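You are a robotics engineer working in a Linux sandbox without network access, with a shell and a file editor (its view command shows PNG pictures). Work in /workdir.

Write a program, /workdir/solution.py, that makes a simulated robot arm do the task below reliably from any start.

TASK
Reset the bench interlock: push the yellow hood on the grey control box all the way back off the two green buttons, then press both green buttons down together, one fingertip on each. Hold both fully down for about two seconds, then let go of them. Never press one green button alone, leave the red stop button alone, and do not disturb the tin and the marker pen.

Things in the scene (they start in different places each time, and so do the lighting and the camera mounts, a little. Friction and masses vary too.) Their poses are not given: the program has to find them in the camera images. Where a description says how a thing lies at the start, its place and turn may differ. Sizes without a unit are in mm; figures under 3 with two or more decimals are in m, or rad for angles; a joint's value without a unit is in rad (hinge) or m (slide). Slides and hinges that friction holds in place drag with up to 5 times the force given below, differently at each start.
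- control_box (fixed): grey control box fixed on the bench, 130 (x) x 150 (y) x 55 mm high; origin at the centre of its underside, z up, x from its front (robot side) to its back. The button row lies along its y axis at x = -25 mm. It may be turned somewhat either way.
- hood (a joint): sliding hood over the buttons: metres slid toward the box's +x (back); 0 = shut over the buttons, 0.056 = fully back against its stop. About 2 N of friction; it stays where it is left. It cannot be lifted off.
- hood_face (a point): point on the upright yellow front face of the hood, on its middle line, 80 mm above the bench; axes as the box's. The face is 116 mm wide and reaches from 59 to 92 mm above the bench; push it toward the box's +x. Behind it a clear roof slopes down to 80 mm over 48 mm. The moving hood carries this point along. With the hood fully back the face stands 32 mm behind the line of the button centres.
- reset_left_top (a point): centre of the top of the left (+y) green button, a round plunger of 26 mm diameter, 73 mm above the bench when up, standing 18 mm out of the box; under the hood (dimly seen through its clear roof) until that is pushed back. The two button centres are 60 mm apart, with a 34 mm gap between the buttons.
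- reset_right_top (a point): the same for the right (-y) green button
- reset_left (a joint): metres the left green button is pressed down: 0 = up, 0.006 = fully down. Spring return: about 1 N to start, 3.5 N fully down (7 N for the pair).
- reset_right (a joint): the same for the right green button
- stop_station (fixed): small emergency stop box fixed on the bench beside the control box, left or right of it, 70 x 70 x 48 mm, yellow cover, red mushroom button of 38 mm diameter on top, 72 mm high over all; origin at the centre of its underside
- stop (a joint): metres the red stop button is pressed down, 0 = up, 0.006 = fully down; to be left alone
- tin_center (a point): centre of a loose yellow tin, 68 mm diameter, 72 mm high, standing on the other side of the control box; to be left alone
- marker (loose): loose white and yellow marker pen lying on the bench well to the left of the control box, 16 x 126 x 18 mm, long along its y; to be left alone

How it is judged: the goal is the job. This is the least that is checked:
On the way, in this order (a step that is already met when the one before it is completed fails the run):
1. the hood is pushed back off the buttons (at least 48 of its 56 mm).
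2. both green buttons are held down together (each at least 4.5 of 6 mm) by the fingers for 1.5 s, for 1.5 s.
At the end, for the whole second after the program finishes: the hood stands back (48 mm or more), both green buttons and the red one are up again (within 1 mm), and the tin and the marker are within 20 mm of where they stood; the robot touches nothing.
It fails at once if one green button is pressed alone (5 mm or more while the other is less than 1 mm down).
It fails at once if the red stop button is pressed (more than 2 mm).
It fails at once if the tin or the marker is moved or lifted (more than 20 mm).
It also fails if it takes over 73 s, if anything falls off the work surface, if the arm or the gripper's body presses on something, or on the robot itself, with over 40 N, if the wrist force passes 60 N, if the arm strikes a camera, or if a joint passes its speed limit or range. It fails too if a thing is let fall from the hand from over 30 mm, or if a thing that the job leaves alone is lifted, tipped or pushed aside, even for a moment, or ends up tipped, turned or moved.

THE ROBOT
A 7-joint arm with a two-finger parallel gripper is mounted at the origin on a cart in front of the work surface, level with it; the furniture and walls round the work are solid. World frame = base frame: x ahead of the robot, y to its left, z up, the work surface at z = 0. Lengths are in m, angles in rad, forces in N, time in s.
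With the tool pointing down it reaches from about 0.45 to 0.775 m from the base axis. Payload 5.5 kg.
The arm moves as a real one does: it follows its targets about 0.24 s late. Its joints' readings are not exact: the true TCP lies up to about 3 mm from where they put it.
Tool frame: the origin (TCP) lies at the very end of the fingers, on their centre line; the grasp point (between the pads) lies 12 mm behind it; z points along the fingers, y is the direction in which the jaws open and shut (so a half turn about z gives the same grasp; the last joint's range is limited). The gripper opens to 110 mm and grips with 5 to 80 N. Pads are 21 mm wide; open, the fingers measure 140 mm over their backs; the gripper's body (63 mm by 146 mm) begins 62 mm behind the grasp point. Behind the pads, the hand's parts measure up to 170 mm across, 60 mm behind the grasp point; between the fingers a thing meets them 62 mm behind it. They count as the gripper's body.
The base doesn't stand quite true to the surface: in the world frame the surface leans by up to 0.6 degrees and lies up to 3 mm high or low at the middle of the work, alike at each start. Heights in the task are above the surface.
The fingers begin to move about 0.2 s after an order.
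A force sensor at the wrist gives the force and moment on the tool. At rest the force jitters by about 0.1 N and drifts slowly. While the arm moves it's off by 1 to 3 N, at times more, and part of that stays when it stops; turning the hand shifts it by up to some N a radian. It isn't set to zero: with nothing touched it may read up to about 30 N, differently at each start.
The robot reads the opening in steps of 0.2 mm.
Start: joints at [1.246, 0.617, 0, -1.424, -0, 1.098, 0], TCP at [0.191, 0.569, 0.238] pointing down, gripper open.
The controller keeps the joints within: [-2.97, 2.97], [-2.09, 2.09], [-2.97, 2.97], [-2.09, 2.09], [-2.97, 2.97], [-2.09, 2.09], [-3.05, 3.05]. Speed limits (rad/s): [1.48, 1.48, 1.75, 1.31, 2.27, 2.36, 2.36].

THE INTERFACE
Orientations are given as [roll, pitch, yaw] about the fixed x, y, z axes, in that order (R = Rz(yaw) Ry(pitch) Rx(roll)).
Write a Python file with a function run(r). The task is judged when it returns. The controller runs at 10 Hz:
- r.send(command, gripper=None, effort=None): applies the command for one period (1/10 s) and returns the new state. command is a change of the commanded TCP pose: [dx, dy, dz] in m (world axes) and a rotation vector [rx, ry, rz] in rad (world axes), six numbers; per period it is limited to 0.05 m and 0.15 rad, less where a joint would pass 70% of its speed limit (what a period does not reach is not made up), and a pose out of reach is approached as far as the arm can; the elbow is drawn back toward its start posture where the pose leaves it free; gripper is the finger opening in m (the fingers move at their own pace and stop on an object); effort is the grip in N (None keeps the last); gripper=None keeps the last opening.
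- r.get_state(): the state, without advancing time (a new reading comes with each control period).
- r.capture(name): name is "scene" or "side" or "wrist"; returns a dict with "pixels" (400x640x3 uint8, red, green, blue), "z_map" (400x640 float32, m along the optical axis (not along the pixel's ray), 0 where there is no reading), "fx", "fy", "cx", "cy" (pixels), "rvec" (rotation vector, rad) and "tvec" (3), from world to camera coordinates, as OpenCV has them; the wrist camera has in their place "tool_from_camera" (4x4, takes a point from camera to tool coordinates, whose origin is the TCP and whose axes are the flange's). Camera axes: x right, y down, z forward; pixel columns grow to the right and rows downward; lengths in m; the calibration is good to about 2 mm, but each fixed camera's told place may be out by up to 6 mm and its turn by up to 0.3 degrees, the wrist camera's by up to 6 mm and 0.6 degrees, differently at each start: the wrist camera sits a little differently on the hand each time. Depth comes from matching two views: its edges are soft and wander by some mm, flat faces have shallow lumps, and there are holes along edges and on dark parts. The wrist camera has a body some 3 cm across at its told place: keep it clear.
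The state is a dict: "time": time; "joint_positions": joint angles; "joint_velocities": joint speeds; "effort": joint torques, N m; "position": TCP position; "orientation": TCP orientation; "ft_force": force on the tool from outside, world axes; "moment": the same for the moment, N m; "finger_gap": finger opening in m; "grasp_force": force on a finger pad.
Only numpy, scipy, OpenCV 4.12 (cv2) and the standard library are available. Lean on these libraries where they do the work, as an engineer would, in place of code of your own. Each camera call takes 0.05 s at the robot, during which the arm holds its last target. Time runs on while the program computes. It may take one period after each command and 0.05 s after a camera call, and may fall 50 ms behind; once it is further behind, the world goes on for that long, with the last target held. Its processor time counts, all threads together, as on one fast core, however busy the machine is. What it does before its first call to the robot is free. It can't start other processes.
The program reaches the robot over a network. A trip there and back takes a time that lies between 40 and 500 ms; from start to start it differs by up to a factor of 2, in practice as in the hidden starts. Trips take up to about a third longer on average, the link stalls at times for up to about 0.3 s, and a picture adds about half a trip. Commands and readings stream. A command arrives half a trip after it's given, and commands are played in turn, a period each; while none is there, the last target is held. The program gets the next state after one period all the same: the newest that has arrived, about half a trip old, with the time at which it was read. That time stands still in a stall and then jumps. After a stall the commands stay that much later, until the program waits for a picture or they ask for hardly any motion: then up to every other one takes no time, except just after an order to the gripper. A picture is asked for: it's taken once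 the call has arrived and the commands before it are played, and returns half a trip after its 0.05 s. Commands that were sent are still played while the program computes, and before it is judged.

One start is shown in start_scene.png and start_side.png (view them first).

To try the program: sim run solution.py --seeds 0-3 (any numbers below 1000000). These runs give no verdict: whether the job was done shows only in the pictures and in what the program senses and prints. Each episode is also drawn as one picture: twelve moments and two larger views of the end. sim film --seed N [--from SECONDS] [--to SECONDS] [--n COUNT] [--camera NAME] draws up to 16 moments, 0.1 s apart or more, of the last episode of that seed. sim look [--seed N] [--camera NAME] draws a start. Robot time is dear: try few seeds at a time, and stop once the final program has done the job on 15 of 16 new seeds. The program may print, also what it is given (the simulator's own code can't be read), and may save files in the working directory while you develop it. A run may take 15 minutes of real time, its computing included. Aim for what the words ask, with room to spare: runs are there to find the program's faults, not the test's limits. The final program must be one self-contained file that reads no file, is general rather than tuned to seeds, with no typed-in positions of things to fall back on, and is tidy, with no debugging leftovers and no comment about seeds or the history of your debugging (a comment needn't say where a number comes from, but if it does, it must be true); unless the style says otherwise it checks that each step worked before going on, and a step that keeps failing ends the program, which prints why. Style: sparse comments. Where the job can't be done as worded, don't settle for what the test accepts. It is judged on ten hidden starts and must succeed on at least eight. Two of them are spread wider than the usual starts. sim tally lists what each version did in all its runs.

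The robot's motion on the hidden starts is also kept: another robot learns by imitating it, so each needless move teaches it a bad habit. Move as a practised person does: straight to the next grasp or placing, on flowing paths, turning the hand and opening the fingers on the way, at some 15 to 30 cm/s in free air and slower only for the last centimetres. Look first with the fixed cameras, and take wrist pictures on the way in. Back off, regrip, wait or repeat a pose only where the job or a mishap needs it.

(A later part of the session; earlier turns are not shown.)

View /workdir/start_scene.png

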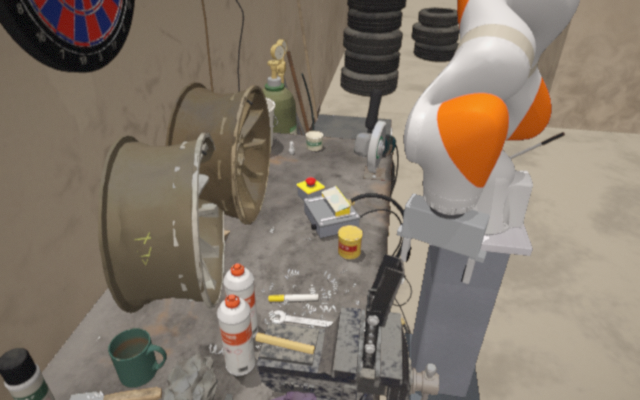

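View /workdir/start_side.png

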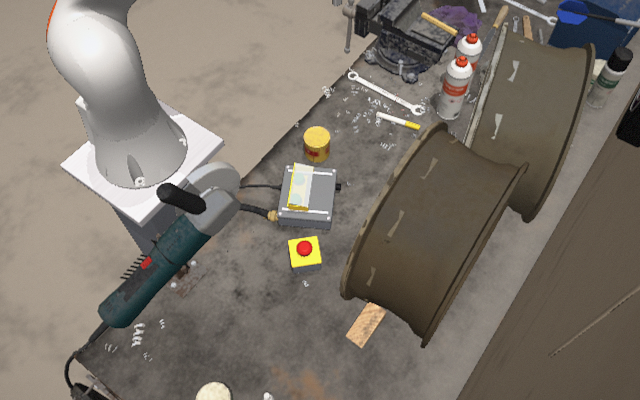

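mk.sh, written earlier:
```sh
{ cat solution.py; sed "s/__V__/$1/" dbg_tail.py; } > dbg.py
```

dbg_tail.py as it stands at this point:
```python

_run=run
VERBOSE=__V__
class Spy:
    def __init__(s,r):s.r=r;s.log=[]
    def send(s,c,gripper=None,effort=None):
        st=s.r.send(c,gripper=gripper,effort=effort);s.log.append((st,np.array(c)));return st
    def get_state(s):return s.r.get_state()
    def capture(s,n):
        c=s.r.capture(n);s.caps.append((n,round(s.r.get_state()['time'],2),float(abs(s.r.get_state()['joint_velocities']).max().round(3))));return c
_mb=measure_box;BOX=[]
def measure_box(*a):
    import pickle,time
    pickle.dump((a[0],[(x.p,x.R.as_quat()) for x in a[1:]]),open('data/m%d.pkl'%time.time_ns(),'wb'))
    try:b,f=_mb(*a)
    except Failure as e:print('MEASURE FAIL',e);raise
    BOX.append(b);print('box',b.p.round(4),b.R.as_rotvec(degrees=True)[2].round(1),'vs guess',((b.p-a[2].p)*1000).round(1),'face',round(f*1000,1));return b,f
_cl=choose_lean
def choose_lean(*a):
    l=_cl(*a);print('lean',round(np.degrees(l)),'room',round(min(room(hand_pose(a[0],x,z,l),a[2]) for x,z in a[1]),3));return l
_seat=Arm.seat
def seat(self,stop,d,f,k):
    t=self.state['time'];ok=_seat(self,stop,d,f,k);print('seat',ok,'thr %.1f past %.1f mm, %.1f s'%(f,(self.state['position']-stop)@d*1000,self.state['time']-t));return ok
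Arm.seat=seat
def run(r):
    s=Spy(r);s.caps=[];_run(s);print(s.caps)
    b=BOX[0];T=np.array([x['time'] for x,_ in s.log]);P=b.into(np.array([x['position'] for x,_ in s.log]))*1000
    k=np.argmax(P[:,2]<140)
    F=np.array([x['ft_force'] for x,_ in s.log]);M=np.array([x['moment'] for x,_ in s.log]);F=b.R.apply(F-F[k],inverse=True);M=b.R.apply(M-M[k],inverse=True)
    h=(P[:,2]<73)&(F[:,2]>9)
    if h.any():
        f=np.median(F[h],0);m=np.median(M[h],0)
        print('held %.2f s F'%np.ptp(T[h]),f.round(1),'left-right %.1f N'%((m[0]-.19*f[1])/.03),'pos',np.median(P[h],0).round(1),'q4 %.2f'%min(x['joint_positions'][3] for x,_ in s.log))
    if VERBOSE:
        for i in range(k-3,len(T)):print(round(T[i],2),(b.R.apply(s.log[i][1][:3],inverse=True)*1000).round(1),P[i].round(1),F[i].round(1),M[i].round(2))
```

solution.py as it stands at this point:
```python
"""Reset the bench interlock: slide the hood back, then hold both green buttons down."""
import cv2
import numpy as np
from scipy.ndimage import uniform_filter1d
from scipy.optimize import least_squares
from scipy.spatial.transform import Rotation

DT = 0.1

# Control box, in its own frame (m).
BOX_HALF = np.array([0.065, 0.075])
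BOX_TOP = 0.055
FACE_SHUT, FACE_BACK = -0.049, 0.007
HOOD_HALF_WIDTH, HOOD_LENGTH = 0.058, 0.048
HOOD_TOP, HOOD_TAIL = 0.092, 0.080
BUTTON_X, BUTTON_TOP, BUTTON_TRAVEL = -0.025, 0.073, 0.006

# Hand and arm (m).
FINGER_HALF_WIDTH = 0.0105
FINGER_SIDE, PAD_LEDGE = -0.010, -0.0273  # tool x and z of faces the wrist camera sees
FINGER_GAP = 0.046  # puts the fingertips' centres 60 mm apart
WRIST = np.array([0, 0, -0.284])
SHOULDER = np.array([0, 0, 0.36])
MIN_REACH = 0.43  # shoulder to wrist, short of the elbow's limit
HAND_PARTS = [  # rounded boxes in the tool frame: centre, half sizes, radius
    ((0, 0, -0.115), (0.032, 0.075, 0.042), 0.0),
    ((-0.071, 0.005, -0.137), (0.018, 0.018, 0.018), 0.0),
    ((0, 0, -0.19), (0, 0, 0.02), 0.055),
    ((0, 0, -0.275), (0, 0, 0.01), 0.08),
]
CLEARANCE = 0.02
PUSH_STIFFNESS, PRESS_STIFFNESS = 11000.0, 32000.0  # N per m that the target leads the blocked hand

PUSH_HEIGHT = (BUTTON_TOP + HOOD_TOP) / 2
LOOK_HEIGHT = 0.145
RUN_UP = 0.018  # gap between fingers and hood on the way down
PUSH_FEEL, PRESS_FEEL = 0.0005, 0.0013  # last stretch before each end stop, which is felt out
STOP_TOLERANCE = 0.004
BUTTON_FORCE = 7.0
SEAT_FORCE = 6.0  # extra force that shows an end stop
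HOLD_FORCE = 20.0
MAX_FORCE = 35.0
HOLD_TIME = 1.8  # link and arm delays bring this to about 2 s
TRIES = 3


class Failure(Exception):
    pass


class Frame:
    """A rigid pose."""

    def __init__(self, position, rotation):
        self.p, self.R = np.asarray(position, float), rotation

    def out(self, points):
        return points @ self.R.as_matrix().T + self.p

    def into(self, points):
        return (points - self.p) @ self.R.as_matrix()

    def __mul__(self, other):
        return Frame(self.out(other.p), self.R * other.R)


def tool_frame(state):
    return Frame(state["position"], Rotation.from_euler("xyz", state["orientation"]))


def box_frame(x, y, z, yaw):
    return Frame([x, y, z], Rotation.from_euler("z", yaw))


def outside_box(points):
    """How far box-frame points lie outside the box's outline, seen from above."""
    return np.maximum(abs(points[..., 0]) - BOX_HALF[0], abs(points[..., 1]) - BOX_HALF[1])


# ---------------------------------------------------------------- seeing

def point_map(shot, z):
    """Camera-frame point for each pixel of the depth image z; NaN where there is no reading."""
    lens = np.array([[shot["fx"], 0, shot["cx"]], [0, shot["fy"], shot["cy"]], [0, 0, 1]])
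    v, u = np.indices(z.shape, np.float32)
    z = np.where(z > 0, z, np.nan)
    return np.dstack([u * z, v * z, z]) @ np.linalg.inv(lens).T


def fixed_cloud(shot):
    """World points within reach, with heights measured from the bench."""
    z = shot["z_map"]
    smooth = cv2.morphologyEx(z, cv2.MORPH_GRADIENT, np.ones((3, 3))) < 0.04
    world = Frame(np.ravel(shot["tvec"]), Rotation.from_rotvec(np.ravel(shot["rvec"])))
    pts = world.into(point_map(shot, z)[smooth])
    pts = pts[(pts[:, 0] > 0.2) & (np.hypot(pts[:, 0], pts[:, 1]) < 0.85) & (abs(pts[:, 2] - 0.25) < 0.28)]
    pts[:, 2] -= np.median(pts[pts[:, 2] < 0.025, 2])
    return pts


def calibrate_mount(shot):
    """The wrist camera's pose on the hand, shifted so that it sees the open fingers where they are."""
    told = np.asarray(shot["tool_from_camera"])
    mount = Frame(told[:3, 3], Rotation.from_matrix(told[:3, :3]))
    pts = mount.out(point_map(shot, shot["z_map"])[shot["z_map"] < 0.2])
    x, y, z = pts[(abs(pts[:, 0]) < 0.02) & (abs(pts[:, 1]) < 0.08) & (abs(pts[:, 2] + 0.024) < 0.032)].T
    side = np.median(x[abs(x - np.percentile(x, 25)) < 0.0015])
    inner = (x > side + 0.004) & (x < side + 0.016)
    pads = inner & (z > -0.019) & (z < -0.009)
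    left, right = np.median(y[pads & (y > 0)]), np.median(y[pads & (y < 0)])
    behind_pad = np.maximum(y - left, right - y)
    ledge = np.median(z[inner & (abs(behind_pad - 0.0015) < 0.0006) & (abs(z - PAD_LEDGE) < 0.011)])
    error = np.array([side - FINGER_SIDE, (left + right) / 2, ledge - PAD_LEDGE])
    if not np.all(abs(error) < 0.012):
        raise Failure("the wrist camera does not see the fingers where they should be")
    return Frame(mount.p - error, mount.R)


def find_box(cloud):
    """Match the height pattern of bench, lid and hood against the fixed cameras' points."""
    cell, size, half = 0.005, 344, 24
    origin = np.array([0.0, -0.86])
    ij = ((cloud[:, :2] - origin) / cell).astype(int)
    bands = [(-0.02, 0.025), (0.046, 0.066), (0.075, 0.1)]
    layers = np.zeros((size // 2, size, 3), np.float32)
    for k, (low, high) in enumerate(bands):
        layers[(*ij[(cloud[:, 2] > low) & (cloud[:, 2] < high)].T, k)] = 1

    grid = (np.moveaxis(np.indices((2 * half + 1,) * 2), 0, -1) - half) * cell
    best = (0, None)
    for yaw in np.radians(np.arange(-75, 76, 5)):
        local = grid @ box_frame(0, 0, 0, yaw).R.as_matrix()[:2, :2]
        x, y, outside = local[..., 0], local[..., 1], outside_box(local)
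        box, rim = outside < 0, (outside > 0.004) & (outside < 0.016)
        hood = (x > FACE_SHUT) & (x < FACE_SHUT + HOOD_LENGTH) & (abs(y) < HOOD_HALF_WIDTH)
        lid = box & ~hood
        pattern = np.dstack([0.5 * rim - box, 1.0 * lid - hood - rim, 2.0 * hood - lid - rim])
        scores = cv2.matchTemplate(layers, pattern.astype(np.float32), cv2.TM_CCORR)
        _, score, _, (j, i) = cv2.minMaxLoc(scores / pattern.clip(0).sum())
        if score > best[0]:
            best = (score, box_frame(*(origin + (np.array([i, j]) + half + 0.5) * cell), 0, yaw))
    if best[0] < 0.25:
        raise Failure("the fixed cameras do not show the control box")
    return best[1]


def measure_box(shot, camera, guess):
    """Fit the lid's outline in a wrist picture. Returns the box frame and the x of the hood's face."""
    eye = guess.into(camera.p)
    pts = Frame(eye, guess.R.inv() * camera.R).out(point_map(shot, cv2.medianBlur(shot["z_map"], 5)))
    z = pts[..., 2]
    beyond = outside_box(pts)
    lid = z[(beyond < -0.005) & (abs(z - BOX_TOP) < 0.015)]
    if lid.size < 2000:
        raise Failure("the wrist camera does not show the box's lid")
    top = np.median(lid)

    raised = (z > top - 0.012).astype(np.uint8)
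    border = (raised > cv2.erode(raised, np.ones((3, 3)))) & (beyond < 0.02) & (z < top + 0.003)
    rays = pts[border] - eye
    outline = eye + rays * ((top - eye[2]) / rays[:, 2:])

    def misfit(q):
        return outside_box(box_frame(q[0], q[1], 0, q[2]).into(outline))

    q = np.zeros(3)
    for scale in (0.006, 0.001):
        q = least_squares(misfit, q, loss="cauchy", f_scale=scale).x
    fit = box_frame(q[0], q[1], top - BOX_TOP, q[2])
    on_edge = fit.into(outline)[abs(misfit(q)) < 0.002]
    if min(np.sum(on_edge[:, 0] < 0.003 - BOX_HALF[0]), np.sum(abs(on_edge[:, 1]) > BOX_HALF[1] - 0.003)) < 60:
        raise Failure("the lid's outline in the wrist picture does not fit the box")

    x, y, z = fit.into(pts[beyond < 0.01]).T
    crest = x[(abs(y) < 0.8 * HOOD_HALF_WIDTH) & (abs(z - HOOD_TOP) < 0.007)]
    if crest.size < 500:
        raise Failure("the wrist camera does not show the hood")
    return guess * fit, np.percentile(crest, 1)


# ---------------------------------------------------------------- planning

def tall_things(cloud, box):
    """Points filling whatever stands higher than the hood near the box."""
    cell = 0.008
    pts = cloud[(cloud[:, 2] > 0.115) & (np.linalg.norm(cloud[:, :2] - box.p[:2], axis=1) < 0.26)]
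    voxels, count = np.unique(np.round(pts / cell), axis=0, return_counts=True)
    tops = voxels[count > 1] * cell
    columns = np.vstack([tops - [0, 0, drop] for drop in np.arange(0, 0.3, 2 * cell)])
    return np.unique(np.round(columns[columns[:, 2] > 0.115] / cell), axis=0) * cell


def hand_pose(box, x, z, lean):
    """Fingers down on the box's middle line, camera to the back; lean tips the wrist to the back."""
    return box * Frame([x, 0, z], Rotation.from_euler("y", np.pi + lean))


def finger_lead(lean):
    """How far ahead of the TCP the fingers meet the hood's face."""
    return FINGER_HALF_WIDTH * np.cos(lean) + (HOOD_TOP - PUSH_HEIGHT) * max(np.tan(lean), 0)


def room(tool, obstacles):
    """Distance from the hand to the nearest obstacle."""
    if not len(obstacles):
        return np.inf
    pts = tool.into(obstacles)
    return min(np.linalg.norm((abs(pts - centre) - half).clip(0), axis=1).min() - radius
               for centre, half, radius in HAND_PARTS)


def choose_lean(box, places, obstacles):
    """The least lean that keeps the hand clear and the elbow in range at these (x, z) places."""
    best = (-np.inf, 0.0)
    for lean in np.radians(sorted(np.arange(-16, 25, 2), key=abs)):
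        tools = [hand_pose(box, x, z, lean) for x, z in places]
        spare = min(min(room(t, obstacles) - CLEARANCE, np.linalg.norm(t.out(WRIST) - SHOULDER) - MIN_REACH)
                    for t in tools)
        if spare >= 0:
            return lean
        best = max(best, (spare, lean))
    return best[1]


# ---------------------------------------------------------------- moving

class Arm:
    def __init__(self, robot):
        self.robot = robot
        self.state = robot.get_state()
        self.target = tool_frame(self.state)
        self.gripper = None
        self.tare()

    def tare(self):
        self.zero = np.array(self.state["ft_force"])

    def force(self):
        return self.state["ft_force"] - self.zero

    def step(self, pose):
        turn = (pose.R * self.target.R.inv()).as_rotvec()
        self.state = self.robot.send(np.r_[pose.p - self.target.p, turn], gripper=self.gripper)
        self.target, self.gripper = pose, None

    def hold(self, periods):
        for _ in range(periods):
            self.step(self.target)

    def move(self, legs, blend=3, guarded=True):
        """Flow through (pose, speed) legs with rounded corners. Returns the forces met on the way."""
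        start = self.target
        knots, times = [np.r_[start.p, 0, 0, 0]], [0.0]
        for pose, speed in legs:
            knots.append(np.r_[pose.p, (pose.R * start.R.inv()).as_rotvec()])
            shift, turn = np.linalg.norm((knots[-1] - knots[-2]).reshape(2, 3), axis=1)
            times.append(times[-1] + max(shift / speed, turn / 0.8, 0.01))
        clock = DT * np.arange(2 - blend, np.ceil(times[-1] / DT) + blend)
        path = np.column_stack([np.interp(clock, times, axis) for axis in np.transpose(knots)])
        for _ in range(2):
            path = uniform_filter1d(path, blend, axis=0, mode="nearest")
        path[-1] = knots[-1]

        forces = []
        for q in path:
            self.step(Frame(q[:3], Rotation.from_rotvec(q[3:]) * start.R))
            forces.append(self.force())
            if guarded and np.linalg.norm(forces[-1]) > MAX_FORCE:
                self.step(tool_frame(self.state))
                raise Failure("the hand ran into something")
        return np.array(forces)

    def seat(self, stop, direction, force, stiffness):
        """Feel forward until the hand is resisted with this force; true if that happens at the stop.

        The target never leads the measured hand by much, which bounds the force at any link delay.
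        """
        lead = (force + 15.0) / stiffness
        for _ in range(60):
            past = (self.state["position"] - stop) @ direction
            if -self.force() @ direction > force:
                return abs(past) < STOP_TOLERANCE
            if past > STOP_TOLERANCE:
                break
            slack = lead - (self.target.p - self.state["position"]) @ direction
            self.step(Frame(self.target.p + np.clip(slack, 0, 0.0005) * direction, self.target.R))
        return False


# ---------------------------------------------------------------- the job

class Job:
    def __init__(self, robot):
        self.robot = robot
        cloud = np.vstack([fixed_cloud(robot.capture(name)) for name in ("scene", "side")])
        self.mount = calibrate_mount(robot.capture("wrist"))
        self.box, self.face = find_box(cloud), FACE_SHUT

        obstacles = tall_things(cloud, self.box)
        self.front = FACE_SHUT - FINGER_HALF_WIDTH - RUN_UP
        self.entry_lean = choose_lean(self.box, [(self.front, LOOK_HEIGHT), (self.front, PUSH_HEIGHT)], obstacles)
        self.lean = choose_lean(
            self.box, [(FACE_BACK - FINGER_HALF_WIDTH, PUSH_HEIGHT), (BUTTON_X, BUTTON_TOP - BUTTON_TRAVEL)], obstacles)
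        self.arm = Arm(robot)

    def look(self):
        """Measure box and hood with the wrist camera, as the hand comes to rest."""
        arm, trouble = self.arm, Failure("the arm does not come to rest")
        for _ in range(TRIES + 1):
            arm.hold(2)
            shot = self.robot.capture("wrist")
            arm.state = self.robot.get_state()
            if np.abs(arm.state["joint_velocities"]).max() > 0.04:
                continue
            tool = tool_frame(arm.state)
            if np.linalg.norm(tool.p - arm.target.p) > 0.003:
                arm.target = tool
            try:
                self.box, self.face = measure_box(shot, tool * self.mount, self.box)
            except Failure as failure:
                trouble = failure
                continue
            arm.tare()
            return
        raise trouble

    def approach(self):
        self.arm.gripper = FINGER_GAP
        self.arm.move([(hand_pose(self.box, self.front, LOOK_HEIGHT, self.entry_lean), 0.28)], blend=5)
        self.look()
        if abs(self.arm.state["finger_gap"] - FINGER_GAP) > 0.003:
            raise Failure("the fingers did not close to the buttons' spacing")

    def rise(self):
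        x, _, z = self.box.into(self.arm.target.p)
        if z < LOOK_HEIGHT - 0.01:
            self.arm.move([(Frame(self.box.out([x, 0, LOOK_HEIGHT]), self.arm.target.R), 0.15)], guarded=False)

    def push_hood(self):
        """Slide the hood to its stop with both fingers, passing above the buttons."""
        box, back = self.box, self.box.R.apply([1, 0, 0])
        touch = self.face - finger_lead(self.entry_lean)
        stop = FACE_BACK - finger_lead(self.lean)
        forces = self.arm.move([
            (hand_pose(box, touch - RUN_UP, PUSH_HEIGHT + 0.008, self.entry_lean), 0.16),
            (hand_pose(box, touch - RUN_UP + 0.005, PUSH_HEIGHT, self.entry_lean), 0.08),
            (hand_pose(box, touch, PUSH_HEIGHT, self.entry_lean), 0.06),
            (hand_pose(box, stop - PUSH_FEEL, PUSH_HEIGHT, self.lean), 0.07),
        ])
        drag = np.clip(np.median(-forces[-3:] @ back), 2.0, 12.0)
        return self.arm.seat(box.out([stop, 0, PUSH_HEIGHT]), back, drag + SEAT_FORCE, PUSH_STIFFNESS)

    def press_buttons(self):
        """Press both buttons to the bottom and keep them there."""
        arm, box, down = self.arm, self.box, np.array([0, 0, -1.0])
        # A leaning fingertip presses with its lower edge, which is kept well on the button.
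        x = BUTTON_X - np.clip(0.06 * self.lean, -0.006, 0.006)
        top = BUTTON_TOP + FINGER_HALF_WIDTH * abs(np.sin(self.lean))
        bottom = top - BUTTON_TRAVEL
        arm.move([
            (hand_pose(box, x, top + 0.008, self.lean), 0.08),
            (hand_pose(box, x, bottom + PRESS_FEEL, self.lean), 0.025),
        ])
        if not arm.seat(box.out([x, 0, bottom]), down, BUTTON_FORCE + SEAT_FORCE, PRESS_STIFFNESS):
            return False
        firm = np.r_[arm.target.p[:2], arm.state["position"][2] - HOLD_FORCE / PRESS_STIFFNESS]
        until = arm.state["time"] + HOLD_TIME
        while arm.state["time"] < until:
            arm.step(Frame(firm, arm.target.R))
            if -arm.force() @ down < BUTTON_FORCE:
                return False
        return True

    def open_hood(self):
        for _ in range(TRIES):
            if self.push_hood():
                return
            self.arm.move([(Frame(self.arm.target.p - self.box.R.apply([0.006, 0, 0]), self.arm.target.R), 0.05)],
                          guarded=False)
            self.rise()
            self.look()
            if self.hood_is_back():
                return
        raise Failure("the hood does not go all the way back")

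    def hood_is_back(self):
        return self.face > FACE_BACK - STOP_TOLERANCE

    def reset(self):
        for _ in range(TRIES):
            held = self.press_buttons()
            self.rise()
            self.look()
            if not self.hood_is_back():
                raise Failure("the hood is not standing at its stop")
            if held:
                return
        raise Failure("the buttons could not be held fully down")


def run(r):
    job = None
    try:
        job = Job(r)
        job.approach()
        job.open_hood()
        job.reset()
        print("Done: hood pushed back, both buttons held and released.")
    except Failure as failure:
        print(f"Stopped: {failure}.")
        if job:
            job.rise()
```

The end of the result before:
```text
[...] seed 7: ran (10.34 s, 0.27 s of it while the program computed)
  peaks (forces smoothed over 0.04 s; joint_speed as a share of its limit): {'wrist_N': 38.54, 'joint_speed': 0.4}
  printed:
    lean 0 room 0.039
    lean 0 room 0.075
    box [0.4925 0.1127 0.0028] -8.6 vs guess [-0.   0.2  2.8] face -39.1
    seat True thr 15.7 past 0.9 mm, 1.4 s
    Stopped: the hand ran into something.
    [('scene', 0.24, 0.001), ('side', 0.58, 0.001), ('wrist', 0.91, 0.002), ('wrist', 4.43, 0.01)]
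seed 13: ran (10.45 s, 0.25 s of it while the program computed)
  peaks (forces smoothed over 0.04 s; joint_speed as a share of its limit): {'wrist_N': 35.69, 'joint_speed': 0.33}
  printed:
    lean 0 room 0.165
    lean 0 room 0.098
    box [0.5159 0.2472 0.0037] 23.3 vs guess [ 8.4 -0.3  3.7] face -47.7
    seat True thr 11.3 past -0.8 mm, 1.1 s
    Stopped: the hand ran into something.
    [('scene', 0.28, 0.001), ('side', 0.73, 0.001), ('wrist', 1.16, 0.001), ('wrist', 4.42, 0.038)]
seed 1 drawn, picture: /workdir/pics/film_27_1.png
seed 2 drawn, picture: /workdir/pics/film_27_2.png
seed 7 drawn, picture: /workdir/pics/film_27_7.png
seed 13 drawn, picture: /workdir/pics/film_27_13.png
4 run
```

```bash
cd /workdir; python3 - <<'E'
s=open('solution.py').read()
def rep(a,b):
    global s
    assert a in s,a
    s=s.replace(a,b)
rep('''    x, y, z = fit.into(pts[beyond < 0.01]).T
''','''    pts = fit.into(pts[beyond < 0.02])
    rim = (abs(outside_box(pts) + 0.008) < 0.004) & (abs(pts[:, 2] - BOX_TOP) < 0.006)
    fit.p[2] += np.median(pts[rim, 2]) - BOX_TOP
    x, y, z = pts.T
''')
rep("& (beyond < 0.02) & (z <","& (beyond < 0.025) & (z <")
rep('''        for _ in range(TRIES + 1):
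            arm.hold(2)
''','''        for attempt in range(TRIES):
            arm.hold(2)
''')
rep('''            if np.abs(arm.state["joint_velocities"]).max() > 0.04:
                continue
            tool = tool_frame(arm.state)
            if np.linalg.norm(tool.p - arm.target.p) > 0.003:
                arm.target = tool
''','''            tool = tool_frame(arm.state)
            if np.linalg.norm(tool.p - arm.target.p) > 0.002:
                if attempt == 0:
                    continue
                arm.target = tool  # the controller clipped part of the way
''')
rep('''arm, trouble = self.arm, Failure("the arm does not come to rest")''','arm, trouble = self.arm, None')
rep("def seat(self, stop, direction, force, stiffness):","def seat(self, stop, direction, force, lead):")
rep("        lead = (force + 15.0) / stiffness\n","")
rep("never leads the measured hand by much, which","stays within lead of the measured hand, which")
rep("drag + SEAT_FORCE, PUSH_STIFFNESS)","drag + SEAT_FORCE, (drag + 13.0) / PUSH_STIFFNESS)")
rep("BUTTON_FORCE + SEAT_FORCE, PRESS_STIFFNESS)","BUTTON_FORCE + SEAT_FORCE, 30.0 / PRESS_STIFFNESS)")
rep("SEAT_FORCE = 6.0","SEAT_FORCE = 5.0");rep("HOLD_FORCE = 20.0","HOLD_FORCE = 22.0");rep("MAX_FORCE = 35.0","MAX_FORCE = 45.0");rep("HOLD_TIME = 1.8","HOLD_TIME = 1.6")
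rep("0.0005, 0.0013","0.0005, 0.001")
open('solution.py','w').write(s)
s=open('dbg_tail.py').read()
rep("""        print('held""","""        j=np.argmax(h)-2;df=f-F[j];dm=m-M[j];im=(dm[0]-.19*df[1])/.03;print('extra load L/R %.1f %.1f'%((df[2]+im)/2,(df[2]-im)/2),'z at hood contact %.1f'%P[k:][np.argmax(P[k:,0]>FACE0[0]*1000-10.5),2],'max hood F %.1f'%np.linalg.norm(F[k:j],axis=1).max())
        print('held""")
rep("BOX.append(b)","BOX.append(b);FACE0.append(f)");rep("BOX=[]","BOX=[];FACE0=[]")
open('dbg_tail.py','w').write(s)
E
cat > t3.py <<'E'
from solution import *
import pickle,glob,time
for f in sorted(glob.glob('data/m*.pkl')):
    c,fr=pickle.load(open(f,'rb'));cam,g=[Frame(p,Rotation.from_quat(q)) for p,q in fr]
    t=time.process_time();b,face=measure_box(c,cam,g);t=time.process_time()-t
    rng=np.random.default_rng(0);w=0
    for _ in range(10):
        g2=b*box_frame(*rng.choice([-1,1],4)*[.015,.018,.006,.1]);b2,_=measure_box(c,cam,g2);w=max(w,np.linalg.norm(b2.p-b.p))
    print((b.p*1000).round(1),round(face*1000,1),round(t,3),'worst shift under bad guess mm',round(w*1000,2))
E
python3 t3.py; sh mk.sh 0; sim run dbg.py --seeds 2,7,13,11
```

```text
[492.5 112.7   3.1] -39.1 0.03 worst shift under bad guess mm 0.07
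[515.9 247.2   3.6] -47.7 0.02 worst shift under bad guess mm 0.09
[568.9 158.6   3. ] -43.6 0.019 worst shift under bad guess mm 0.04
[510.4  45.3   3.4] -41.6 0.018 worst shift under bad guess mm 0.09
[569.1 157.6   4.2] 6.8 0.018 worst shift under bad guess mm 0.14
[509.6  44.3   4. ] 6.5 0.018 worst shift under bad guess mm 0.32
seed 2: ran (15.88 s, 0.32 s of it while the program computed)
  peaks (forces smoothed over 0.04 s; joint_speed as a share of its limit): {'wrist_N': 27.71, 'joint_speed': 0.34}
  printed:
    lean 16 room 0.022
    lean 0 room 0.05
    box [0.5107 0.044  0.0031] 5.0 vs guess [ -1.8 -13.5   3.1] face -41.6
    seat True thr 12.3 past -0.9 mm, 1.4 s
    seat True thr 12.0 past 0.3 mm, 2.0 s
    box [0.5095 0.0446 0.0042] 5.0 vs guess [-1.2  0.6  1. ] face 7.1
    Done: hood pushed back, both buttons held and released.
    [('scene', 0.28, 0.001), ('side', 0.62, 0.001), ('wrist', 0.92, 0.001), ('wrist', 4.73, 0.069), ('wrist', 14.48, 0.011)]
    extra load L/R 17.3 2.3 z at hood contact 83.4 max hood F 16.2
    held 2.08 s F [-2.9 -1.7 25.7] left-right 20.2 N pos [-24.6  -0.   66.6] q4 -1.89
seed 7: ran (15.34 s, 0.27 s of it while the program computed)
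  peaks (forces smoothed over 0.04 s; joint_speed as a share of its limit): {'wrist_N': 30.38, 'joint_speed': 0.4}
  printed:
    lean 0 room 0.039
    lean 0 room 0.075
    box [0.4925 0.1127 0.0031] -8.6 vs guess [-0.   0.2  3.1] face -39.1
    seat True thr 14.7 past 0.9 mm, 1.7 s
    seat True thr 12.0 past -0.0 mm, 1.6 s
    box [0.4917 0.1121 0.0061] -8.6 vs guess [-0.8 -0.6  3. ] face 7.2
    Done: hood pushed back, both buttons held and released.
    [('scene', 0.24, 0.001), ('side', 0.58, 0.001), ('wrist', 0.91, 0.002), ('wrist', 4.43, 0.01), ('wrist', 13.96, 0.023)]
    extra load L/R 15.6 3.9 z at hood contact 83.2 max hood F 29.7
    held 2.00 s F [-1.6 -3.6 24.9] left-right 9.2 N pos [-24.6  -0.   66.8] q4 -2.02
seed 13: ran (15.72 s, 0.25 s of it while the program computed)
  peaks (forces smoothed over 0.04 s; joint_speed as a share of its limit): {'wrist_N': 26.19, 'joint_speed': 0.33}
  printed:
    lean 0 room 0.165
    lean 0 room 0.098
    box [0.5159 0.2472 0.0036] 23.3 vs guess [ 8.4 -0.3  3.6] face -47.7
    seat True thr 10.3 past -0.9 mm, 1.1 s
    seat True thr 12.0 past 0.1 mm, 2.4 s
    box [0.5154 0.248  0.0055] 23.5 vs guess [-0.5  0.7  1.8] face 6.4
    Done: hood pushed back, both buttons held and released.
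    [('scene', 0.28, 0.001), ('side', 0.73, 0.001), ('wrist', 1.16, 0.001), ('wrist', 4.42, 0.038), ('wrist', 14.29, 0.013)]
    extra load L/R 12.5 0.2 z at hood contact 83.8 max hood F 25.1
    held 2.14 s F [-1.8 -0.9 19.3] left-right 14.8 N pos [-24.6   0.   66.8] q4 -1.86
seed 11: ran (15.01 s, 0.28 s of it while the program computed)
  peaks (forces smoothed over 0.04 s; joint_speed as a share of its limit): {'wrist_N': 31.67, 'joint_speed': 0.38}
  printed:
    lean 0 room 0.047
    lean 0 room 0.071
    box [0.5373 0.058  0.0025] -15.5 vs guess [-0.2  0.5  2.5] face -42.5
    seat True thr 15.2 past 0.3 mm, 1.4 s
    seat True thr 12.0 past -0.5 mm, 1.3 s
    box [0.5369 0.0579 0.0034] -15.4 vs guess [-0.4 -0.1  0.9] face 6.7
    Done: hood pushed back, both buttons held and released.
    [('scene', 0.23, 0.001), ('side', 0.54, 0.001), ('wrist', 0.84, 0.001), ('wrist', 4.66, 0.045), ('wrist', 13.62, 0.008)]
    extra load L/R 12.4 3.3 z at hood contact 83.9 max hood F 30.9
    held 1.89 s F [-0.6 -3.9 21.3] left-right 10.6 N pos [-24.5   0.   67.3] q4 -1.97
seed 2 drawn, picture: /workdir/pics/film_31_2.png
seed 7 drawn, picture: /workdir/pics/film_31_7.png
seed 11 drawn, picture: /workdir/pics/film_31_11.png
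seed 13 drawn, picture: /workdir/pics/film_31_13.png
4 run
```

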